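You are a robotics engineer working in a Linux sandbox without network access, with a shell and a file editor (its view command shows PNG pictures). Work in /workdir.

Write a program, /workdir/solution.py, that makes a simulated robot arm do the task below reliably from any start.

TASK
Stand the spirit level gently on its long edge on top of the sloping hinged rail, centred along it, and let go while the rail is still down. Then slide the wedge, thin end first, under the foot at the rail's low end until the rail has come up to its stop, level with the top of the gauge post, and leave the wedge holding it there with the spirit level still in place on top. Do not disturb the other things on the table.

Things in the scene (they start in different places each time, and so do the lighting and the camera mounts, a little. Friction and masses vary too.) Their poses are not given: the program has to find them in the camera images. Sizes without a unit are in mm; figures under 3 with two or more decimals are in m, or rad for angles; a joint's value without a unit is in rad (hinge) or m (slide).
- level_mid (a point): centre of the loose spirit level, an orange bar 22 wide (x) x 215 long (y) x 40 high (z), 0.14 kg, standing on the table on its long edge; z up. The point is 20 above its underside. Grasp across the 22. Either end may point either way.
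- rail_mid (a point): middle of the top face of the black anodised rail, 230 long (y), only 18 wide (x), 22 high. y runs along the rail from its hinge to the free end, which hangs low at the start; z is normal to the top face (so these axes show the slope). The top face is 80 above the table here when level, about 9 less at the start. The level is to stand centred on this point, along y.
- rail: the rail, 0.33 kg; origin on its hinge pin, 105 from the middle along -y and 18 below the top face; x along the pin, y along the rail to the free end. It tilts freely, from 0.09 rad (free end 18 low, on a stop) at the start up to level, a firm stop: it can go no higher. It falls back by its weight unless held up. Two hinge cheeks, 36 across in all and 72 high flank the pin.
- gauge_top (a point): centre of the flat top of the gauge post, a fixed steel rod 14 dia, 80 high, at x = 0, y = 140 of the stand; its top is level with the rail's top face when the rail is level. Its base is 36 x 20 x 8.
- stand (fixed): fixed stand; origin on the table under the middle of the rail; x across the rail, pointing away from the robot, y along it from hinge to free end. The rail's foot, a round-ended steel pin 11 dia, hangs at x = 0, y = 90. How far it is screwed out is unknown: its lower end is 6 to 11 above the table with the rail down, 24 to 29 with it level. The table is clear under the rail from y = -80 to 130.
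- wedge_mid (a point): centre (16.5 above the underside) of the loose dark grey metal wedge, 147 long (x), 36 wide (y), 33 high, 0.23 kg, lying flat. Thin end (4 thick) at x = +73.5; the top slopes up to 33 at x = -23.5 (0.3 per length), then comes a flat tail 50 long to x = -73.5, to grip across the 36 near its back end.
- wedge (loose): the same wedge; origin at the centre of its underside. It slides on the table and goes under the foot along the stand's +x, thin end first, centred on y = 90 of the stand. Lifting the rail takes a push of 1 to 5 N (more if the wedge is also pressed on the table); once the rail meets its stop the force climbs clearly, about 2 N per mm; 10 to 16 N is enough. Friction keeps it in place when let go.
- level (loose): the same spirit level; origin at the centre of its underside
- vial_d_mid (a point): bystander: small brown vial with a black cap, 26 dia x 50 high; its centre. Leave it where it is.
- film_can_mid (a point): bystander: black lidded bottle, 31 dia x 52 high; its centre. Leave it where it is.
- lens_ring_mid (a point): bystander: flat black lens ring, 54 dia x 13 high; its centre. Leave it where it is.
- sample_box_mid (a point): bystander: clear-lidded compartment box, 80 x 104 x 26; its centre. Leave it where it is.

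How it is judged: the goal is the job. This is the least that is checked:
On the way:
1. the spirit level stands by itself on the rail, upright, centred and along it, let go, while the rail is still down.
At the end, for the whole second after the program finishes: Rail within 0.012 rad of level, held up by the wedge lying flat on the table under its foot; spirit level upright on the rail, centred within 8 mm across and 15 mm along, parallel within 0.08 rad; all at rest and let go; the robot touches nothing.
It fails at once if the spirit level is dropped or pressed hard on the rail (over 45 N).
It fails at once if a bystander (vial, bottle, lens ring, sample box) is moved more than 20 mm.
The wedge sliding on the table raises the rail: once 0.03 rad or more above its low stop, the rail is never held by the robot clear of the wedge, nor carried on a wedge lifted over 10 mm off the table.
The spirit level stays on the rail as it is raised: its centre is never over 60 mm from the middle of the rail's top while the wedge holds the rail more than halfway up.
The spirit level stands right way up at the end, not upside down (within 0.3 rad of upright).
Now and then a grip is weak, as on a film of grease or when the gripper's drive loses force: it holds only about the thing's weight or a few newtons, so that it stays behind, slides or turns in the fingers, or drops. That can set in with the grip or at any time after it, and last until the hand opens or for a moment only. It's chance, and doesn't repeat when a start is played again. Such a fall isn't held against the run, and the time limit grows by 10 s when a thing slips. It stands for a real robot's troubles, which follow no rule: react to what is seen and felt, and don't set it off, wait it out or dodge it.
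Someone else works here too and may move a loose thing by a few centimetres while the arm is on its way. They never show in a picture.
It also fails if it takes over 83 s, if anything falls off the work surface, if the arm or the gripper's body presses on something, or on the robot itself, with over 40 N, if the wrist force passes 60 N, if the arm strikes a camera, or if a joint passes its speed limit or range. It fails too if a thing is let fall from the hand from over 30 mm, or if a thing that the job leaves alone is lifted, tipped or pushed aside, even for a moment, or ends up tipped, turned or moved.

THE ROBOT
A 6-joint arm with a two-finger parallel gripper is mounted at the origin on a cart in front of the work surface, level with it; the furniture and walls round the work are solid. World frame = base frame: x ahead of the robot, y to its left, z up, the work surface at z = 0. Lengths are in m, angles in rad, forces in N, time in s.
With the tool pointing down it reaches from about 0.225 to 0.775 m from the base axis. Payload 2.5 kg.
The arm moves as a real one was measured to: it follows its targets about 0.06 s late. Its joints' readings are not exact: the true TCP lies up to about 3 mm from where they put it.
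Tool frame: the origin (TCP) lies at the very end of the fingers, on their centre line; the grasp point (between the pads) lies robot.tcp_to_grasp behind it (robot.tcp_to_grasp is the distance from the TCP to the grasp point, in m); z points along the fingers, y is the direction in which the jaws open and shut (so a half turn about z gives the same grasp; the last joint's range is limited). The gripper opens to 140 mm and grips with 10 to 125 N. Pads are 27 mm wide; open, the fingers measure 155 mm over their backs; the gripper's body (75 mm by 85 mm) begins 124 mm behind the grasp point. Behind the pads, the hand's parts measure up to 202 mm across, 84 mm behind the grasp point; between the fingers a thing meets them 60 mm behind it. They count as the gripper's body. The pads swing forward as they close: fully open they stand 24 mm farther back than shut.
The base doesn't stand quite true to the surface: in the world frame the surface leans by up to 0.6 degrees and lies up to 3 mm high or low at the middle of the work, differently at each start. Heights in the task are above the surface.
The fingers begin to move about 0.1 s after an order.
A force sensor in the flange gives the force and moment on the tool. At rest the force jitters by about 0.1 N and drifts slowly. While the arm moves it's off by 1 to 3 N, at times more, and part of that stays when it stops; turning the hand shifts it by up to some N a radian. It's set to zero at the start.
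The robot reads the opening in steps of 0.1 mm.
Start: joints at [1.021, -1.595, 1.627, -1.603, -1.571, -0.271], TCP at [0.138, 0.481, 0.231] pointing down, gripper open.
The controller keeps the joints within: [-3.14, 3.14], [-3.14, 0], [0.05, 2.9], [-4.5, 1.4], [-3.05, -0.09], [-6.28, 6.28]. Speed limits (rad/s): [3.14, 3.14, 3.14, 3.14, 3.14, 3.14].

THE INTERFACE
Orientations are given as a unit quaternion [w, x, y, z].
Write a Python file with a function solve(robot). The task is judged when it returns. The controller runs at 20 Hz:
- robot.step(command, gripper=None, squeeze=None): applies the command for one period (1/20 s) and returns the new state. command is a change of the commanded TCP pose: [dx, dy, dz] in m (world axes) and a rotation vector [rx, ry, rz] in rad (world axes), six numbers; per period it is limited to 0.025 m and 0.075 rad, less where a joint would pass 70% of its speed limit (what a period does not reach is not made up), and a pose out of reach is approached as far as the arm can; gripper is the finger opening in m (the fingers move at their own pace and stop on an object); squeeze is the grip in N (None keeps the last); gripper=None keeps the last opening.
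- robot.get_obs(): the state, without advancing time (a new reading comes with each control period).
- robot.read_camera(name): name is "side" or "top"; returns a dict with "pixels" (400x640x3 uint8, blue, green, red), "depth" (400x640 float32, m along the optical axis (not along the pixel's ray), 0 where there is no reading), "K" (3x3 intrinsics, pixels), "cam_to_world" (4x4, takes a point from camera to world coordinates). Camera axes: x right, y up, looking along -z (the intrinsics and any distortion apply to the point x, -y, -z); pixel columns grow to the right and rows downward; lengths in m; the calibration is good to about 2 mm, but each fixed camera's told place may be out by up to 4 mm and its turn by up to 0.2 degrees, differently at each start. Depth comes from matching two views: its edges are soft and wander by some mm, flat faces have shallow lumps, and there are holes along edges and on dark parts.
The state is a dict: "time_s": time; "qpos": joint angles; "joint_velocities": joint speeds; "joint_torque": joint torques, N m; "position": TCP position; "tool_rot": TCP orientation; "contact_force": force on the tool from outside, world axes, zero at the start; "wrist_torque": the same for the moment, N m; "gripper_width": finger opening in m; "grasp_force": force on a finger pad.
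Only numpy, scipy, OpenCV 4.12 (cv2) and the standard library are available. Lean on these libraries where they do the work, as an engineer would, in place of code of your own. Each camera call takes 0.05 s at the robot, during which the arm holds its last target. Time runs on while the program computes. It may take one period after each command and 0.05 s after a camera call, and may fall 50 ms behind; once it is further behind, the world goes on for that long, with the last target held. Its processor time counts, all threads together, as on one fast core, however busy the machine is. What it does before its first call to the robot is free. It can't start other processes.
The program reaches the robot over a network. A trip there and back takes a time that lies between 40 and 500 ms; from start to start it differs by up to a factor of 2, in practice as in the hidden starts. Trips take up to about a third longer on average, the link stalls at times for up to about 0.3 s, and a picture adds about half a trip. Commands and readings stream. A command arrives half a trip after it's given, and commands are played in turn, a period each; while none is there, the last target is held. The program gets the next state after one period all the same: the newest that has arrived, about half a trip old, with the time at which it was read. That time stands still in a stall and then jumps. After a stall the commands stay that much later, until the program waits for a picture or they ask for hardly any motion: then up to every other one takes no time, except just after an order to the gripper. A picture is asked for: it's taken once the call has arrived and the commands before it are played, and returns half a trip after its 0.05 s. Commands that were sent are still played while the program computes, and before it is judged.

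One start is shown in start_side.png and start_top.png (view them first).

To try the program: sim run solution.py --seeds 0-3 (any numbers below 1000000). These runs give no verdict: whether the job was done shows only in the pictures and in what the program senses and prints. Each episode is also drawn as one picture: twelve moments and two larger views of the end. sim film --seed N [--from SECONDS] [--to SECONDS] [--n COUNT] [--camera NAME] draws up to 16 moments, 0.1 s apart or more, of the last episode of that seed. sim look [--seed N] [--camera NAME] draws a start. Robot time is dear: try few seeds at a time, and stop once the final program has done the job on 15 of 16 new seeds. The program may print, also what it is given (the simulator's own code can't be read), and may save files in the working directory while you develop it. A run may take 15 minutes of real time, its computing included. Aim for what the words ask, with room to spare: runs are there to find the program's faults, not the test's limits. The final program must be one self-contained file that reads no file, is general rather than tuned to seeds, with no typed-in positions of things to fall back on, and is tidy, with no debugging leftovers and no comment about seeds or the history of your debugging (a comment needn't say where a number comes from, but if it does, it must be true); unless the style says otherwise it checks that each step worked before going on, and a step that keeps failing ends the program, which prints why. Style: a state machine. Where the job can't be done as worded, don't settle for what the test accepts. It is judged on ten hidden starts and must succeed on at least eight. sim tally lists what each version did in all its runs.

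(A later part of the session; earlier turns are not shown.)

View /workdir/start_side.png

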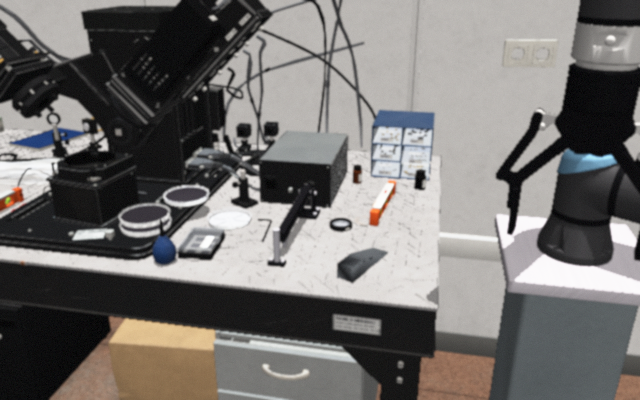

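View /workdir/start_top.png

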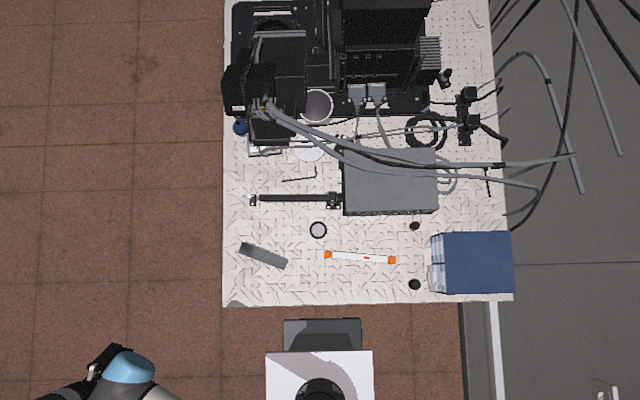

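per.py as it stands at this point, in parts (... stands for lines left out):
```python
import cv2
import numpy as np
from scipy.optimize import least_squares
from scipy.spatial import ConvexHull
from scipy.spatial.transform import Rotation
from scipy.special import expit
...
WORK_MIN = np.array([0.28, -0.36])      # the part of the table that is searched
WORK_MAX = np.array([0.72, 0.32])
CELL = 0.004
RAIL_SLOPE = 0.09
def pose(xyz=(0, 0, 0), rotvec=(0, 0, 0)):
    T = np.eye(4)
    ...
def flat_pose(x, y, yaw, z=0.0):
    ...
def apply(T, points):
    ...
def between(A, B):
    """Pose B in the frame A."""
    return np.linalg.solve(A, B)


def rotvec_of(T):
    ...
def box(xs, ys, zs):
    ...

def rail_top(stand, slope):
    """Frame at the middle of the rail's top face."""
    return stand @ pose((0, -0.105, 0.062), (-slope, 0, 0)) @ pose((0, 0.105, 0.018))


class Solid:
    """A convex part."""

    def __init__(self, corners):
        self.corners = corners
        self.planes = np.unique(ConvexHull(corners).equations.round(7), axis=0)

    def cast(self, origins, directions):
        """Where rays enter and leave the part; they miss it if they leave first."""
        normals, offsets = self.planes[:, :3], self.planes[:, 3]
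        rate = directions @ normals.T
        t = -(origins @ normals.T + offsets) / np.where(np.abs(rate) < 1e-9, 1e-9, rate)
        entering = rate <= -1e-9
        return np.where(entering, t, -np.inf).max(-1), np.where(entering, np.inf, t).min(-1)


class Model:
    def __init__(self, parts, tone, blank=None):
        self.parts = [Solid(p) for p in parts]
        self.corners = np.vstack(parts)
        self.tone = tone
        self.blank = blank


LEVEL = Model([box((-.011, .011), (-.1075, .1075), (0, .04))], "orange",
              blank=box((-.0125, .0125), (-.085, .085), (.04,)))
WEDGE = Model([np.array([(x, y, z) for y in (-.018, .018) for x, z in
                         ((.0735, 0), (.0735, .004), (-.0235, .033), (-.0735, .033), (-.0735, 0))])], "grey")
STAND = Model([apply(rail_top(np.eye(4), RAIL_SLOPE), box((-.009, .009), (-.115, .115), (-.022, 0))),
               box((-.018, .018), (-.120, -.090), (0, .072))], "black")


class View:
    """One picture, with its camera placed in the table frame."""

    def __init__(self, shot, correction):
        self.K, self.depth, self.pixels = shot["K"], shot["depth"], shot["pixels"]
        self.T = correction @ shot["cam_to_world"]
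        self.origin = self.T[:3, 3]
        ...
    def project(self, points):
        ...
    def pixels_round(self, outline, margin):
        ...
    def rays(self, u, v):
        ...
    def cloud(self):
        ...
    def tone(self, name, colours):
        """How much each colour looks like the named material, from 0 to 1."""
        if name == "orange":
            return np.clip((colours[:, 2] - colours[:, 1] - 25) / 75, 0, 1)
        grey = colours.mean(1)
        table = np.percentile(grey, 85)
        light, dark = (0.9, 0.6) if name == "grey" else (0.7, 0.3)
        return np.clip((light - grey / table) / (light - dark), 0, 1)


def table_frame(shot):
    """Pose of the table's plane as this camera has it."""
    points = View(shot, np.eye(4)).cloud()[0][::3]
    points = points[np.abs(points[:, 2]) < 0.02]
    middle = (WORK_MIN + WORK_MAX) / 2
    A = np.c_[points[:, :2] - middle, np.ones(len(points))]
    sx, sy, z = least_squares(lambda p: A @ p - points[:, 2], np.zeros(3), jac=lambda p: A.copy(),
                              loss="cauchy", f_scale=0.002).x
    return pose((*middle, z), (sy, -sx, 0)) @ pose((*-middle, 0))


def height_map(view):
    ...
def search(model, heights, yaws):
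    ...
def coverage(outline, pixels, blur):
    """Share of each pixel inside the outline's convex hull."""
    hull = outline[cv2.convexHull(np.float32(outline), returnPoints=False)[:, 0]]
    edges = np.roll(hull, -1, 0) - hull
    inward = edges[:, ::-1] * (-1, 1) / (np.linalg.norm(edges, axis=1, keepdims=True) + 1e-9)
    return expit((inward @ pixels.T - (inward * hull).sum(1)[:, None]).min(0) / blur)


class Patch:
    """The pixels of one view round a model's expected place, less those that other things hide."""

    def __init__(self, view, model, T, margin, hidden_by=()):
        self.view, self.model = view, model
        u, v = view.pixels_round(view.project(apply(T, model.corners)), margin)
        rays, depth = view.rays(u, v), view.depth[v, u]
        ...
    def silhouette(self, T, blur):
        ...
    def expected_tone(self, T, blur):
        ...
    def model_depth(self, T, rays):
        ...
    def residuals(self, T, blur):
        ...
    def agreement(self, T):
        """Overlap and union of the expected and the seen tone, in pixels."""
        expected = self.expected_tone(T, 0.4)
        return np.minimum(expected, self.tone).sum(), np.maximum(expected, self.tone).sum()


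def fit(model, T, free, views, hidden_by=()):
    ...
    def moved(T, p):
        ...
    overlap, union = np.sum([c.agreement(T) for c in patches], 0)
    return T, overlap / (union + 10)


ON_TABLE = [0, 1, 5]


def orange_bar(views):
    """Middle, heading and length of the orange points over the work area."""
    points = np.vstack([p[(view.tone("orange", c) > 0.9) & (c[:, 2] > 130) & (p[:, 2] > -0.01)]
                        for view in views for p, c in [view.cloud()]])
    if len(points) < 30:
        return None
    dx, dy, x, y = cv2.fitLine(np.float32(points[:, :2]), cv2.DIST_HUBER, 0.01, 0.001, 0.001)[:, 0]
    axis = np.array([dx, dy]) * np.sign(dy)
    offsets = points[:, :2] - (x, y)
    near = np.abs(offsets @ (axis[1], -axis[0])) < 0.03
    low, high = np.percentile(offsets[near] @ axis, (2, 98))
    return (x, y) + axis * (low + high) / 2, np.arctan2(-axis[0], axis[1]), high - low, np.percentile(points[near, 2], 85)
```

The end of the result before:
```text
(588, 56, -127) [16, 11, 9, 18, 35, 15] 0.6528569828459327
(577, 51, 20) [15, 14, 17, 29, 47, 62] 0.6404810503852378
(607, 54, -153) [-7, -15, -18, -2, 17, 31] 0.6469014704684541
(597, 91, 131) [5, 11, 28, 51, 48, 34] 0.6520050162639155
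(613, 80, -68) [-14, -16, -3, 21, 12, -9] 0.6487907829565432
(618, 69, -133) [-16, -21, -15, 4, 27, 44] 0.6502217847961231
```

```bash
cd /workdir; python3 - <<'E'
s=open('per.py').read()
s=s[:s.index('def orange_bar')]
open('per_old.py','w').write(open('per.py').read())
E
cat > solution.py <<'E'
"""Stand the spirit level on the hinged rail, then wedge the rail up to its stop.

A state machine. SURVEY looks at the table from a pose clear of the cameras and picks the next job from what it
sees; each job checks its own steps and falls back to SURVEY when one fails.

Poses are 4x4 matrices in the table frame: the top camera's world, set so that the table is z = 0.
"""
from collections import Counter, deque

import cv2
import numpy as np
from scipy.optimize import least_squares
from scipy.spatial import ConvexHull
from scipy.spatial.transform import Rotation
from scipy.special import expit

cv2.setNumThreads(1)

PERIOD = 0.05
CAMERAS = ("top", "side")
WORK_MIN = np.array([0.28, -0.36])      # the part of the table that is searched
WORK_MAX = np.array([0.72, 0.32])
CELL = 0.004                            # of the height map
LOOKOUT = (0.26, 0.14, 0.17)            # here the arm hides nothing from either camera

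RAIL_SLOPE = 0.09
RAIL_WIDTH = 0.018
FOOT_Y = 0.090
LEVEL_WIDTH = 0.022
WEDGE_WIDTH = 0.036
WEDGE_TIP = 0.0735

SQUEEZE = 60.0
LEVEL_LEAN = 0.33       # towards the rail's free end, to keep the wrist from the instrument that overhangs the rail
WEDGE_LEAN = 0.25       # backwards, to keep the hand from the level on the rail
STOP_FORCE = 13.0
MAX_VISITS = 6

UP = np.array([0.0, 0.0, 1.0])
ON_TABLE = [0, 1, 5]    # free axes of a fit: 0-2 are shifts, 3-5 turns
UPRIGHT = [0, 1, 2, 3, 5]


class GiveUp(Exception):
    """The job cannot be finished."""


# ---------------------------------------------------------------- geometry

def pose(xyz=(0, 0, 0), rotvec=(0, 0, 0)):
    T = np.eye(4)
    T[:3, :3] = cv2.Rodrigues(np.array(rotvec, float))[0]
    T[:3, 3] = xyz
    return T


def flat_pose(x, y, yaw, z=0.0):
    return pose((x, y, z), (0, 0, yaw))


def shifted(T, offset):
    return pose(offset) @ T


def at_height(T, z):
    return shifted(T, UP * (z - T[2, 3]))


def apply(T, points):
    return np.asarray(points) @ T[:3, :3].T + T[:3, 3]


def between(A, B):
    """Pose B in the frame A."""
    return np.linalg.solve(A, B)


def rotvec_of(T):
    return Rotation.from_matrix(T[:3, :3]).as_rotvec()


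def offsets(A, B):
    """Shift and turn of B along the axes of A, as six numbers."""
    T = between(A, B)
    return np.r_[T[:3, 3], rotvec_of(T)]


def box(xs, ys, zs):
    return np.array([(x, y, z) for x in xs for y in ys for z in zs], float)


def rail_top(stand, slope):
    """Frame at the middle of the rail's top face."""
    return stand @ pose((0, -0.105, 0.062), (-slope, 0, 0)) @ pose((0, 0.105, 0.018))


JAWS_ALONG_X = pose(rotvec=np.array([1, 1, 0]) * np.pi / np.sqrt(2))     # tool pointing down
JAWS_ALONG_Y = pose(rotvec=(0, np.pi, 0))
LEVEL_GRIP = pose((0, -0.004, 0.011), (-LEVEL_LEAN, 0, 0)) @ JAWS_ALONG_X      # the tool in the thing's frame
WEDGE_GRIP = pose((-0.050, 0, 0.010), (0, -WEDGE_LEAN, 0)) @ JAWS_ALONG_Y


def hand_boxes(tcp, opening):
    """Corners of boxes that enclose the two fingers and the linkage behind them."""
    half = opening / 2
    parts = [box((-.015, .015), (side * half, side * (half + .022)), (-.075, .001)) for side in (-1, 1)]
    parts.append(box((-.022, .022), (-.064 - 0.6 * half, .064 + 0.6 * half), (-.17, -.07)))
    return [apply(tcp, corners) for corners in parts]


class Solid:
    """A convex part."""

    def __init__(self, corners):
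        self.corners = corners
        self.planes = np.unique(ConvexHull(corners).equations.round(7), axis=0)

    def cast(self, origins, directions):
        """Where rays enter and leave the part; they miss it if they leave first."""
        normals, distances = self.planes[:, :3], self.planes[:, 3]
        rate = directions @ normals.T
        t = -(origins @ normals.T + distances) / np.where(np.abs(rate) < 1e-9, 1e-9, rate)
        entering = rate <= -1e-9
        return np.where(entering, t, -np.inf).max(-1), np.where(entering, np.inf, t).min(-1)


class Model:
    """Convex parts of one tone, the main one first; `blank` is a patch on top that lacks the tone."""

    def __init__(self, parts, tone, blank=None):
        self.parts = [Solid(corners) for corners in parts]
        self.corners = np.vstack(parts)
        self.tone = tone
        self.blank = blank


LEVEL = Model([box((-.0095, .0095), (-.1075, .1075), (.003, .039)),
               box((-.011, .011), (-.1075, -.086), (0, .04)),
               box((-.011, .011), (.086, .1075), (0, .04))],
              "orange", blank=box((-.0115, .0115), (-.086, .086), (.039,)))
WEDGE = Model([np.array([(x, y, z) for y in (-.018, .018) for x, z in
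                         ((.0735, 0), (.0735, .004), (-.0235, .033), (-.0735, .033), (-.0735, 0))])], "grey")
RAIL = Model([box((-.009, .009), (-.115, .115), (-.022, 0))], "black")
HINGE = box((-.035, .035), (-.150, -.075), (0, .08))
POST = box((-.020, .020), (.127, .152), (0, .008)), box((-.007, .007), (.133, .147), (0, .08))
STAND = Model([apply(rail_top(np.eye(4), RAIL_SLOPE), RAIL.corners),
               box((-.018, .018), (-.120, -.090), (0, .072))], "black")


# ---------------------------------------------------------------- vision

class View:
    """One picture, with its camera placed in the table frame."""

    def __init__(self, shot, correction):
        self.K, self.depth, self.pixels = shot["K"], shot["depth"], shot["pixels"]
        self.T = correction @ shot["cam_to_world"]
        self.origin = self.T[:3, 3]

    def project(self, points):
        p = (points - self.origin) @ self.T[:3, :3] * (1, -1, -1)
        return (p / p[:, 2:] @ self.K.T)[:, :2]

    def outline(self, corners):
        return cv2.convexHull(self.project(corners).round().astype(np.int32))

    def pixels_round(self, corners, margin):
        """Columns and rows of the pixels within a margin of a convex body's outline."""
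        mask = np.zeros(self.depth.shape, np.uint8)
        outline = self.outline(corners)
        cv2.fillConvexPoly(mask, outline, 1)
        cv2.polylines(mask, [outline], True, 1, 2 * margin + 1)
        v, u = np.nonzero(mask)
        return u, v

    def rays(self, u, v):
        x, y = (u - self.K[0, 2]) / self.K[0, 0], (v - self.K[1, 2]) / self.K[1, 1]
        return np.stack([x, -y, -np.ones_like(x)], -1) @ self.T[:3, :3].T

    def cloud(self):
        """Points over the work area, and their colours."""
        u, v = self.pixels_round(box(*zip(WORK_MIN, WORK_MAX), (0, 0.2)), 0)
        points = self.origin + self.rays(u, v) * self.depth[v, u, None]
        keep = (self.depth[v, u] > 0) & np.all((points > (*WORK_MIN, -0.02)) & (points < (*WORK_MAX, 0.25)), 1)
        return points[keep], self.pixels[v[keep], u[keep]].astype(float)


def tone_of(name, colours):
    """How much each colour looks like the named material, from 0 to 1."""
    if name == "orange":
        return np.clip((colours[:, 2] - colours[:, 1] - 25) / 75, 0, 1)
    grey = colours.mean(1)
    light, dark = (0.9, 0.6) if name == "grey" else (0.7, 0.3)
    return np.clip((light - grey / np.percentile(grey, 85)) / (light - dark), 0, 1)


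def table_frame(shot):
    """Pose of the table's plane as this camera has it."""
    points = View(shot, np.eye(4)).cloud()[0][::3]
    points = points[points[:, 2] < 0.02]
    middle = (WORK_MIN + WORK_MAX) / 2
    A = np.c_[points[:, :2] - middle, np.ones(len(points))]
    sx, sy, z = least_squares(lambda p: A @ p - points[:, 2], np.zeros(3), loss="cauchy", f_scale=0.002).x
    return pose((*middle, z), (sy, -sx, 0)) @ pose((*-middle, 0))


def height_map(points):
    heights = np.full(np.ceil((WORK_MAX - WORK_MIN) / CELL).astype(int) + 1, np.nan, np.float32)
    np.fmax.at(heights, tuple(((points[:, :2] - WORK_MIN) / CELL).round().astype(int).T), points[:, 2])
    return heights


def search(model, points, yaws):
    """Pose and 0-1 score of the best match of the model, with bare table round it, to the points' heights."""
    margin = 0.016
    n = int((np.linalg.norm(model.corners[:, :2], axis=1).max() + margin) / CELL) + 1
    grid = np.dstack([*np.mgrid[-n:n + 1, -n:n + 1] * CELL, np.ones((2 * n + 1, 2 * n + 1))])
    casts = [part.cast(grid, -UP) for part in model.parts]
    shape = np.float32(np.max([np.where(enter < leave, 1 - enter, 0) for enter, leave in casts], 0))
    support = cv2.dilate(np.float32(shape > 0), np.ones((3, 3)), iterations=round(margin / CELL))
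    heights = height_map(points)
    known, z = np.float32(np.isfinite(heights)), np.clip(np.nan_to_num(heights), 0, 0.1)
    best = (None, -np.inf)
    for yaw in yaws:
        turn = cv2.getRotationMatrix2D((n, n), np.degrees(yaw), 1)
        t, m = (cv2.warpAffine(a, turn, a.shape) for a in (shape, support))
        zt, zz, tt = (cv2.filter2D(a, -1, kernel, borderType=cv2.BORDER_CONSTANT)
                      for a, kernel in ((z, t), (z * z, m), (known, t * t)))
        score = 2 * zt / (zz + tt + 0.1 * (t * t).sum())
        cell = np.unravel_index(score.argmax(), score.shape)
        if score[cell] > best[1]:
            best = (flat_pose(*(WORK_MIN + CELL * np.array(cell)), yaw), score[cell])
    return best


def coverage(outline, pixels, blur):
    """Share of each pixel inside the outline's convex hull."""
    hull = outline[cv2.convexHull(np.float32(outline), returnPoints=False)[:, 0]]
    edges = np.roll(hull, -1, 0) - hull
    inward = edges[:, ::-1] * (-1, 1) / (np.linalg.norm(edges, axis=1, keepdims=True) + 1e-9)
    return expit((inward @ pixels.T - (inward * hull).sum(1)[:, None]).min(0) / blur)


class Patch:
    """The pixels of one view round a model's expected place, less those that other things hide."""

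    def __init__(self, view, model, T, margin, hidden_by):
        self.view, self.model = view, model
        corners = apply(T, model.corners)
        u, v = view.pixels_round(corners, margin)
        rays, depth = view.rays(u, v), view.depth[v, u]
        hidden = np.zeros(view.depth.shape, np.uint8)
        hidden[v, u] = (depth > 0) & (view.origin[2] + rays[:, 2] * depth > corners[:, 2].max() + 0.04)
        hidden = cv2.dilate(hidden, np.ones((5, 5)))
        for body in hidden_by:
            cv2.fillConvexPoly(hidden, view.outline(body), 1)
        keep = hidden[v, u] == 0
        self.uv, self.rays, self.depth = np.c_[u, v][keep].astype(float), rays[keep], depth[keep]
        self.tone = tone_of(model.tone, view.pixels[v, u].astype(float))[keep]
        self.inner = (self.depth > 0) & (self.silhouette(T, 0.5) > 0.95)

    def cover(self, T, corners, blur):
        return coverage(self.view.project(apply(T, corners)), self.uv, blur)

    def silhouette(self, T, blur):
        return np.max([self.cover(T, part.corners, blur) for part in self.model.parts], 0)

    def expected_tone(self, T, blur):
        tone = self.silhouette(T, blur)
        if self.model.blank is not None and (self.view.origin - T[:3, 3]) @ T[:3, 2] > 0.05:
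            tone = tone * (1 - self.cover(T, self.model.blank, blur))
        return tone

    def residuals(self, T, blur):
        origin, rays = (self.view.origin - T[:3, 3]) @ T[:3, :3], self.rays[self.inner] @ T[:3, :3]
        depth_error = self.model.parts[0].cast(origin, rays)[0] - self.depth[self.inner]
        return np.r_[2 * (self.expected_tone(T, blur) - self.tone), 0.3 * np.tanh(depth_error / 0.008)]

    def agreement(self, T):
        """Overlap and union of the expected and the seen tone, in pixels."""
        expected = self.expected_tone(T, 0.4)
        return np.minimum(expected, self.tone).sum(), np.maximum(expected, self.tone).sum()


def fit(model, T, free, views, hidden_by=()):
    """Refine a pose along the free axes of its own frame; also returns how well it matches, from 0 to 1."""
    unit = np.array([0.003] * 3 + [0.03] * 3)

    def moved(p):
        step = np.zeros(6)
        step[free] = p * unit[free]
        return T @ pose(step[:3], step[3:])

    def residuals(p):
        trial = moved(p)
        return np.concatenate([patch.residuals(trial, blur) for patch in patches] + [0.1 * p])

    for margin, blur in ((8, 1.2), (4, 0.6), (3, 0.4)):
        patches = [Patch(view, model, T, margin, hidden_by) for view in views]
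        T = moved(least_squares(residuals, np.zeros(len(free)), loss="soft_l1", ftol=1e-3, max_nfev=10).x)
    overlap, union = np.sum([patch.agreement(T) for patch in patches], 0)
    return T, overlap / (union + 10)


def rough_level(views):
    """Pose of an upright level through the orange points over the work area."""
    points = np.vstack([p[(tone_of("orange", c) > 0.9) & (c[:, 2] > 130)] for p, c in map(View.cloud, views)])
    if len(points) < 30:
        return None
    dx, dy, x, y = cv2.fitLine(np.float32(points[:, :2]), cv2.DIST_HUBER, 0.01, 0.001, 0.001)[:, 0]
    line = flat_pose(x, y, np.arctan(-dx / dy))
    local = apply(np.linalg.inv(line), points)
    local = local[np.abs(local[:, 0]) < 0.03]
    return line @ pose((0, np.percentile(local[:, 1], (2, 98)).mean(), np.percentile(local[:, 2], 85) - 0.038))


# ---------------------------------------------------------------- motion

class Arm:
    """Moves in the table frame."""

    def __init__(self, robot, to_base):
        self.robot, self.to_base = robot, to_base
        self.obs = robot.get_obs()
        self.sent = self.reading()
        self.forces = deque([self.obs["contact_force"]], maxlen=4)
        self.stale = 0

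    def reading(self):
        turn = Rotation.from_quat(self.obs["tool_rot"], scalar_first=True)
        return pose(self.obs["position"], turn.as_rotvec())

    @property
    def tcp(self):
        return between(self.to_base, self.reading())

    @property
    def target(self):
        return between(self.to_base, self.sent)

    @property
    def force(self):
        return self.obs["contact_force"]

    @property
    def opening(self):
        return self.obs["gripper_width"]

    def step(self, goal=None, **gripper):
        goal = self.sent if goal is None else self.to_base @ goal
        command = np.r_[goal[:3, 3] - self.sent[:3, 3], rotvec_of(goal @ np.linalg.inv(self.sent))]
        last = self.obs["time_s"]
        self.obs = self.robot.step(command, **gripper)
        self.sent = goal
        self.stale = self.stale + 1 if self.obs["time_s"] == last else 0
        self.forces.append(self.force)

    def wait(self, seconds):
        until = self.obs["time_s"] + seconds
        while self.obs["time_s"] < until:
            self.step()

    def settle(self):
        """Wait until the arm has caught up with its target and stands still."""
        for _ in range(20):
            self.step()
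            lag = np.linalg.norm(self.tcp[:3, 3] - self.target[:3, 3])
            if lag < 0.001 and np.abs(self.obs["joint_velocities"]).max() < 0.015:
                return

    def rest_force(self):
        self.settle()
        self.wait(0.15)
        return np.mean(self.forces, 0)

    def move(self, goal, speed=0.45, accel=1.5, stop=None):
        """Go straight to a pose, starting and ending softly; False if `stop` cut the move short."""
        start = self.target
        shift, turn = goal[:3, 3] - start[:3, 3], rotvec_of(goal @ np.linalg.inv(start))
        length = max(np.linalg.norm(shift), 0.33 * np.linalg.norm(turn))
        steps = int(np.ceil(max(np.pi / 2 * length / speed, np.pi * np.sqrt(length / 2 / accel)) / PERIOD))
        for k in range(1, steps + 1):
            s = (1 - np.cos(np.pi * k / steps)) / 2
            waypoint = pose(rotvec=s * turn) @ start
            waypoint[:3, 3] = start[:3, 3] + s * shift
            self.step(waypoint)
            if stop is not None and stop():
                return False
        return True

    def touch(self, direction, reach, speed, threshold, rest):
        """Creep until something pushes back; the TCP at that moment, or None."""
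        for _ in range(int(reach / speed / PERIOD)):
            self.step(shifted(self.target, direction * speed * PERIOD))
            while self.stale > 1:
                self.step()
            if (rest - self.force) @ direction > threshold:
                return self.tcp
        return None

    def jaws(self, opening):
        """Open or shut the fingers and wait until they stop."""
        self.step(gripper=opening, squeeze=SQUEEZE)
        self.wait(0.25)
        for _ in range(40):
            before = self.opening
            self.wait(0.08)
            if abs(self.opening - before) < 0.0003:
                return


# ---------------------------------------------------------------- the job

class Job:
    def __init__(self, robot):
        self.robot = robot
        shots = [robot.read_camera(name) for name in CAMERAS]
        tables = [table_frame(shot) for shot in shots]
        self.corrections = [np.linalg.inv(table) for table in tables]
        mean = np.mean([offsets(np.eye(4), table) for table in tables], 0)
        self.arm = Arm(robot, pose(mean[:3], mean[3:]))
        self.views = [View(*pair) for pair in zip(shots, self.corrections)]
        self.stand = self.level = self.wedge = self.grip = None
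        self.rail_felt = False

    def run(self):
        visits = Counter()
        state = self.map_scene
        while state is not None:
            visits[state] += 1
            self.say(state.__name__.upper())
            if visits[state] > MAX_VISITS and state != self.survey:
                raise GiveUp(f"{state.__name__} keeps failing")
            state = state()

    def say(self, text):
        print(f"{self.arm.obs['time_s']:5.1f} s  {text}")

    def look(self):
        self.arm.settle()
        self.views = [View(self.robot.read_camera(name), correction)
                      for name, correction in zip(CAMERAS, self.corrections)]

    def track(self, model, expected, free):
        """Look for a thing that the hand partly hides."""
        self.look()
        T, match = fit(model, expected, free, self.views, hand_boxes(self.arm.tcp, self.arm.opening))
        self.say(f"DBG track {(offsets(expected, T) * 1000).round(1)} {match:.2f}")
        return T, match

    def stand_bodies(self):
        return [apply(self.stand, corners) for corners in (HINGE, *POST)]

    def find_level(self):
        rough = rough_level(self.views)
        if rough is None:
            raise GiveUp("the spirit level is nowhere to be seen")
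        if rough[2, 3] > 0.04:
            self.level, match = fit(LEVEL, rough @ pose(rotvec=(-RAIL_SLOPE / 2, 0, 0)), UPRIGHT, self.views)
        else:
            self.level, match = fit(LEVEL, at_height(rough, 0), ON_TABLE, self.views)
        self.say(f"DBG level {(offsets(np.eye(4), self.level) * 1000).round(1)} {match:.2f} rough z {rough[2, 3]:.4f}")

    def find_wedge(self, views):
        points = self.views[0].cloud()[0]
        bar = np.abs(apply(np.linalg.inv(self.stand), points)[:, 0]) < 0.016
        rough, score = search(WEDGE, points[~bar & (points[:, 2] < 0.045)], np.arange(-np.pi, np.pi, 0.15))
        above = apply(self.stand, box((-.012, .012), (-.115, .115), (.03, .12)))
        self.wedge, match = fit(WEDGE, rough, ON_TABLE, views, [above, *self.stand_bodies()])
        self.say(f"DBG wedge {(offsets(self.stand, self.wedge) * 1000).round(1)} {score:.2f} {match:.2f}")

    # -- states

    def map_scene(self):
        """Find the stand, and bring the side camera into line with the top one."""
        top, side = self.views
        rough, score = search(STAND, top.cloud()[0], np.arange(-1.0, 1.0, 0.06))
        self.stand = rough
        for _ in range(2):
            self.stand, match = fit(STAND, self.stand, ON_TABLE, [top], self.stand_bodies())
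        self.say(f"DBG stand {(offsets(np.eye(4), self.stand) * 1000).round(1)} {score:.2f} {match:.2f}")
        self.find_wedge([top])
        self.level = fit(LEVEL, at_height(rough_level(self.views), 0), ON_TABLE, [top])[0]
        shifts = [T[:3, 3] - fit(model, T, [0, 1], [side])[0][:3, 3]
                  for model, T in ((LEVEL, self.level), (WEDGE, self.wedge))]
        self.say(f"DBG shifts {(np.array(shifts) * 1000).round(1).tolist()}")
        self.corrections[1] = shifted(self.corrections[1], np.mean(shifts, 0))
        return self.feel_rail

    def feel_rail(self):
        """Touch both sides of the rail, to learn where the arm's readings put it."""
        arm = self.arm
        seat = rail_top(self.stand, RAIL_SLOPE) @ LEVEL_GRIP
        across = self.stand[:3, 0]
        arm.step(gripper=0.046, squeeze=SQUEEZE)
        arm.move(shifted(seat, 0.07 * UP - 0.12 * across))
        arm.move(shifted(seat, 0.02 * UP))
        rest = arm.rest_force()
        arm.move(shifted(seat, -0.026 * UP), speed=0.06, stop=lambda: (arm.force - rest)[2] > 8)
        sides = []
        for sign in (1, -1):
            middle = arm.target
            rest = arm.rest_force()
            sides.append(arm.touch(sign * across, 0.03, 0.012, 3.0, rest))
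            arm.move(middle)
        gaps = [offsets(self.stand, T)[0] for T in sides]
        self.say(f"DBG gaps {np.round(gaps, 4)} {arm.opening}")
        arm.to_base = arm.to_base @ pose(across * np.mean(gaps))
        arm.move(shifted(seat, 0.02 * UP))
        arm.move(shifted(seat, 0.05 * UP - 0.13 * across))
        return self.grasp_level

    def survey(self):
        arm = self.arm
        arm.move(pose(LOOKOUT) @ pose(rotvec=(0, 0, 0.5)) @ JAWS_ALONG_X)
        self.look()
        self.find_level()
        self.find_wedge(self.views)
        self.say(f"DBG on rail {(offsets(rail_top(self.stand, RAIL_SLOPE), self.level) * 1000).round(1)}"
                 f" {(offsets(rail_top(self.stand, 0), self.level) * 1000).round(1)}")
        if self.level[2, 3] < 0.04:
            return self.grasp_level
        if offsets(self.stand, self.wedge)[0] > -0.02:
            return None
        return self.grasp_wedge

    def grasp(self, model, thing, grip, width):
        arm = self.arm
        arm.step(gripper=width + 0.04)
        arm.move(shifted(thing @ grip, 0.10 * UP))
        arm.move(shifted(thing @ grip, 0.05 * UP))
        thing, match = self.track(model, thing, ON_TABLE)
        arm.move(shifted(thing @ grip, 0.05 * UP))
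        rest = arm.rest_force()
        arm.move(thing @ grip, speed=0.06, stop=lambda: (arm.force - rest)[2] > 8)
        thing, match = self.track(model, thing, ON_TABLE)
        arm.jaws(0.0)
        self.say(f"DBG width {arm.opening} {arm.obs['grasp_force']}")
        return thing

    def grasp_level(self):
        arm = self.arm
        self.level = self.grasp(LEVEL, self.level, LEVEL_GRIP, LEVEL_WIDTH)
        self.grip = LEVEL_GRIP
        arm.move(shifted(arm.target, 0.015 * UP), speed=0.1)
        self.track(LEVEL, arm.target @ np.linalg.inv(self.grip), UPRIGHT)
        return self.seat_level

    def seat_level(self):
        arm = self.arm
        seat = rail_top(self.stand, RAIL_SLOPE) @ self.grip
        arm.move(shifted(arm.target, 0.05 * UP))
        arm.move(shifted(seat, 0.02 * UP - 0.11 * self.stand[:3, 0]), speed=0.3)
        arm.move(shifted(seat, 0.012 * UP), speed=0.3)
        self.track(LEVEL, arm.target @ np.linalg.inv(self.grip), UPRIGHT)
        rest = arm.rest_force()
        contact = arm.touch(-UP, 0.025, 0.008, 3.0, rest)
        self.say(f"DBG contact {(offsets(rail_top(self.stand, RAIL_SLOPE), contact @ np.linalg.inv(self.grip)) * 1000).round(1)}")
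        arm.wait(0.5)
        arm.move(contact)
        arm.wait(0.3)
        arm.jaws(0.06)
        arm.move(shifted(arm.target, 0.05 * UP), speed=0.2)
        arm.move(shifted(arm.target, -0.12 * self.stand[:3, 0]))
        return self.survey

    def grasp_wedge(self):
        self.wedge = self.grasp(WEDGE, self.wedge, WEDGE_GRIP, WEDGE_WIDTH)
        return self.push_wedge

    def push_wedge(self):
        arm = self.arm
        ahead = self.stand[:3, 0]
        start = self.stand @ pose((-WEDGE_TIP - 0.02, FOOT_Y, 0)) @ WEDGE_GRIP
        arm.move(shifted(arm.target, 0.02 * UP), speed=0.1)
        arm.move(shifted(start, 0.02 * UP - 0.035 * ahead), speed=0.3)
        arm.move(shifted(start, 0.006 * UP))
        self.track(WEDGE, arm.target @ np.linalg.inv(WEDGE_GRIP), [0, 1, 2, 4, 5])
        rest = arm.rest_force()
        contact = arm.touch(-UP, 0.015, 0.008, 3.0, rest)
        self.say(f"DBG contact {contact[2, 3]}")
        arm.move(contact)
        arm.wait(0.3)
        while offsets(self.stand, arm.target @ np.linalg.inv(WEDGE_GRIP))[0] < 0.021:
            force = arm.force - rest
            if -force @ ahead > STOP_FORCE:
                break
            speed = 0.03 if offsets(self.stand, arm.target @ np.linalg.inv(WEDGE_GRIP))[0] < -0.015 else 0.008
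            arm.step(shifted(arm.target, ahead * speed * PERIOD + UP * np.clip((force[2] - 3) * 2e-5, -1e-4, 2e-4)))
        self.say(f"DBG pushed {(offsets(self.stand, arm.tcp @ np.linalg.inv(WEDGE_GRIP)) * 1000).round(1)}")
        arm.wait(0.4)
        arm.jaws(0.06)
        arm.move(shifted(arm.target, 0.05 * UP - 0.03 * ahead), speed=0.2)
        return self.survey


def solve(robot):
    try:
        Job(robot).run()
    except GiveUp as reason:
        print(f"Giving up: {reason}")
E
cat > wrap.txt <<'E'

# ---- development wrapper
import pickle as _p, os as _os, time as _t
_solve = solve
class _Log:
    def __init__(s, r): s.r=r; s.tcp_to_grasp=r.tcp_to_grasp; s.obs=[]; s.shots=[]; s.says=[]
    def get_obs(s): return s.r.get_obs()
    def step(s, c, **k):
        o=s.r.step(c, **k); s.obs.append((np.array(c),k,o)); return o
    def read_camera(s, n):
        c=s.r.read_camera(n); s.shots.append((n,s.r.get_obs(),c)); return c
def solve(robot):
    np.set_printoptions(suppress=True, linewidth=200)
    L=_Log(robot); fits=[]; global fit
    f0=fit
    def fit(model,T,free,views,hidden_by=()):
        r=f0(model,T,free,views,hidden_by); fits.append((len(L.shots),model.tone,T,free,[v.T for v in views],list(hidden_by),r)); return r
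    name='logs/%d_%d.pkl'%(_t.time()%1e6,_os.getpid()); print('LOG',name)
    try: _solve(L)
    finally: _p.dump(dict(obs=L.obs,shots=L.shots,fits=fits),open(name,'wb'))
E
mkdir -p logs; cat solution.py wrap.txt > dev.py; time sim run dev.py --seeds 0-1
```

```text
seed 0: ran (41.4 s, 1.12 s of it while the program computed)
  peaks (forces smoothed over 0.04 s; joint_speed as a share of its limit): {'wrist_N': 16.25, 'joint_speed': 0.42}
  printed:
    LOG logs/225846_1128.pkl
      0.2 s  MAP_SCENE
      0.2 s  DBG stand [ 608.5   63.2    0.     0.     0.  -152.2] 0.88 0.86
      0.2 s  DBG wedge [ -180.2    71.8     0.      0.      0.  -1102.8] 0.90 0.88
      0.2 s  DBG shifts [[3.2, 0.2, 0.0], [3.7, -1.2, 0.0]]
      0.2 s  FEEL_RAIL
      8.6 s  DBG gaps [ 0.0146 -0.0139] 0.045955
      9.7 s  GRASP_LEVEL
     11.4 s  DBG track [ 0.   0.7  0.   0.   0.  16.9] 0.58
     13.6 s  DBG track [-0.6  0.2  0.   0.   0.  -5. ] 0.60
     14.4 s  DBG width 0.01919 59.879592061042786
     14.8 s  DBG track [  0.5   1.4   4.4 -15.3  -0.1  10.5] 0.70
     14.8 s  SEAT_LEVEL
     17.9 s  DBG track [  0.5  -2.5   6.7 -71.4  -0.3   7.7] 0.67
     20.0 s  DBG contact [-0.  -0.   0.6 -0.  -0.   0. ]
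     22.5 s  SURVEY
     23.6 s  DBG level [ 610.9   62.    69.7  -86.6    7.  -141.2] 0.58 rough z 0.0701
     23.6 s  DBG wedge [ -180.5    72.1     0.      0.      0.  -1105.9] 0.90 0.92
     23.6 s  DBG on rail [ 2.5 -1.9 -1.   3.2 -0.1 10.9] [  2.5  -0.8 -10.3 -86.8   0.4  10.9]
     23.6 s  GRASP_WEDGE
     25.6 s  DBG track [-4.9 -0.4  0.   0.  -0.  15.1] 0.79
     28.0 s  DBG track [-22.2  -1.1   0.    0.   -0.   38.7] 0.76
     28.8 s  DBG width 0.033734 60.785649076788104
     28.8 s  PUSH_WEDGE
     31.7 s  DBG track [ -2.   -2.1  -5.4  -0.1 -85.   37.6] 0.77
     33.1 s  DBG contact 0.010324052861697033
     36.9 s  DBG pushed [-9.2 90.1  0.3 -0.4  2.5  0.5]
     38.2 s  SURVEY
     39.5 s  DBG level [ 610.7   60.2   79.2    4.4   -0.2 -144. ] 0.58 rough z 0.0784
     39.5 s  DBG wedge [-2.5 90.1  0.   0.   0.  -4.3] 0.88 0.87
     39.5 s  DBG on rail [ 2.6 -4.6  8.3 94.4 -0.2  8.2] [ 2.6 -2.6 -0.8  4.4  0.1  8.2]
seed 1: ran (43.09 s, 1.07 s of it while the program computed)
  peaks (forces smoothed over 0.04 s; joint_speed as a share of its limit): {'wrist_N': 17.2, 'joint_speed': 0.5}
  printed:
    LOG logs/225846_1129.pkl
      0.2 s  MAP_SCENE
      0.2 s  DBG stand [597.   91.9   0.    0.    0.  134. ] 0.88 0.78
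      0.2 s  DBG wedge [ -147.7    72.9     0.     -0.     -0.  -2193.4] 0.92 0.86
      0.2 s  DBG shifts [[-1.6, 12.2, 0.0], [-3.3, 8.9, 0.0]]
      0.2 s  FEEL_RAIL
      8.5 s  DBG gaps [ 0.0185 -0.0099] 0.045955
      9.6 s  GRASP_LEVEL
     11.1 s  DBG track [ -1.    1.2   0.    0.    0.  -10.2] 0.62
     13.3 s  DBG track [-0.2 -0.   0.   0.   0.  -1.5] 0.64
     14.0 s  DBG width 0.019089000000000002 60.54612636566162
     14.4 s  DBG track [ 1.4  0.   0.3  7.2 -0.   5.3] 0.70
     14.4 s  SEAT_LEVEL
     17.1 s  DBG track [ 2.6 -0.3 -0.7  7.6 -0.  22.9] 0.69
     19.1 s  DBG contact [-0.1 -0.   0.7  0.1  0.4  0. ]
     21.5 s  SURVEY
     22.6 s  DBG level [599.1  90.9  71.3 -91.1  -6.6 147. ] 0.60 rough z 0.0736
     22.6 s  DBG wedge [ -147.     73.7     0.     -0.     -0.  -2202.3] 0.92 0.90
     22.6 s  DBG on rail [ 2.  -2.5  0.5 -1.2 -1.1 13.1] [  2.   -1.3  -8.7 -91.2  -0.5  13.1]
     22.6 s  GRASP_WEDGE
     24.9 s  DBG track [-1.  -0.1  0.   0.  -0.  -0. ] 0.83
     27.0 s  DBG track [ 0.3  0.7  0.   0.  -0.   2.7] 0.82
     27.8 s  DBG width 0.033734 59.44627061297069
     27.8 s  PUSH_WEDGE
     32.5 s  DBG track [ 28.6  10.1  -6.3  -0.2 -19.   31.7] 0.82
     33.8 s  DBG contact 0.010406670477202307
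     38.4 s  DBG pushed [-3.8 90.   0.7 -0.2  2.2  0.1]
     39.6 s  SURVEY
     41.2 s  DBG level [599.5  89.2  80.6  -8.4  -0.6 147.7] 0.62 rough z 0.0797
     41.2 s  DBG wedge [ 4.9 99.2  0.   0.   0.  27.5] 0.87 0.90
     41.2 s  DBG on rail [ 2.1 -5.1  9.7 81.6 -0.7 13.7] [ 2.1 -3.   0.6 -8.4 -0.1 13.7]
seed 0 drawn, picture: /workdir/pics/film_8_0.png
seed 1 drawn, picture: /workdir/pics/film_8_1.png
2 run

real	0m51.058s
user	0m0.032s
sys	0m0.004s
```

```bash
cd /workdir; cat > plot.py <<'E'
import pickle,sys,numpy as np,cv2
def plot(fn,t0=0,t1=999,out='h.png'):
    L=pickle.load(open(fn,'rb'));O=[o for c,k,o in L['obs']];t=np.array([o['time_s'] for o in O])
    cmd=np.cumsum([c[:3] for c,k,o in L['obs']],0)+O[0]['position']
    g=lambda k:np.array([o[k] for o in O]).reshape(len(O),-1)
    rows=[('force',g('contact_force')),('torque',g('wrist_torque')),('pos',g('position')),('lag mm',np.clip((cmd-g('position'))*1000,-4,4)),('width',np.clip(g('gripper_width')*1000,0,70)),('grasp',g('grasp_force'))]
    m=(t>=t0)&(t<=t1);t=t[m];W=1500;ims=[]
    for n,a in rows:
        a=a[m];H=280 if n=='force' else 180;im=np.full((H,W,3),255,'u1');lo,hi=a.min(),a.max()+1e-6
        X=lambda x:(x-t[0])/(t[-1]-t[0])*(W-70)+60;Y=lambda y:H-12-(y-lo)/(hi-lo)*(H-24)
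        for y in np.linspace(lo,hi,5): cv2.line(im,(60,int(Y(y))),(W,int(Y(y))),(220,)*3);cv2.putText(im,'%.3g'%y,(0,int(Y(y))+4),0,.4,(0,0,0))
        for x in np.arange(np.ceil(t[0]),t[-1],1 if t[-1]-t[0]<25 else 2): cv2.line(im,(int(X(x)),0),(int(X(x)),H),(220,)*3);cv2.putText(im,'%d'%x,(int(X(x)),H-2),0,.4,(0,0,0))
        for j in range(a.shape[1]): cv2.polylines(im,[np.c_[X(t),Y(a[:,j])].astype('i4')],False,[(0,0,255),(0,160,0),(255,0,0)][j],1,cv2.LINE_AA)
        cv2.putText(im,n,(70,14),0,.5,(0,0,0));ims.append(im)
    cv2.imwrite(out,np.vstack(ims))
if __name__=='__main__': plot(sys.argv[1],*map(float,sys.argv[2:4]),*sys.argv[4:])
E
cat > showfits.py <<'E'
import pickle,sys
from solution import *
M={'orange':LEVEL,'grey':WEDGE,'black':STAND}
def tile(shot,Tc,m,T0,T,hid):
    v=View(shot,Tc@np.linalg.inv(shot['cam_to_world']));c=v.project(apply(T0,m.corners)).mean(0).astype(int)
    x0,y0=c-(50,40);s=4
    im=cv2.resize(v.pixels[y0:y0+80,x0:x0+100],None,fx=s,fy=s,interpolation=cv2.INTER_CUBIC); im=(255*(im/255)**.7).astype('u1')
    for col,cs in (((255,0,0),hid),((0,255,255),[apply(T0,m.corners)]),((0,255,0),[apply(T,p.corners) for p in m.parts])):
        for k in cs: cv2.polylines(im,[cv2.convexHull((((v.project(k)-(x0,y0)+.5)*s-.5)).round().astype('i4'))],True,col,1)
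    return im
L=pickle.load(open(sys.argv[1],'rb'));ims=[]
a,b=(map(float,sys.argv[2:4]) if len(sys.argv)>2 else (0,999))
for n,tone,T0,free,Ts,hid,(T,match) in L['fits']:
    if len(Ts)<2 or not a<=L['shots'][n-1][1]['time_s']<=b: continue
    for k in (0,1):
        im=tile(L['shots'][n-2+k][2],Ts[k],M.get(tone,LEVEL),T0,T,hid);cv2.putText(im,'%.1f %.2f'%(L['shots'][n-1][1]['time_s'],match),(3,15),0,.5,(0,0,255),2);ims.append(im)
while len(ims)%4: ims.append(ims[0]*0)
cv2.imwrite('z.png',np.vstack([np.hstack(ims[i:i+4]) for i in range(0,len(ims),4)]))
E
python3 plot.py logs/225846_1128.pkl; python3 showfits.py logs/225846_1128.pkl 0 35
```

View /workdir/pics/film_8_0.png

View /workdir/h.png

View /workdir/z.png

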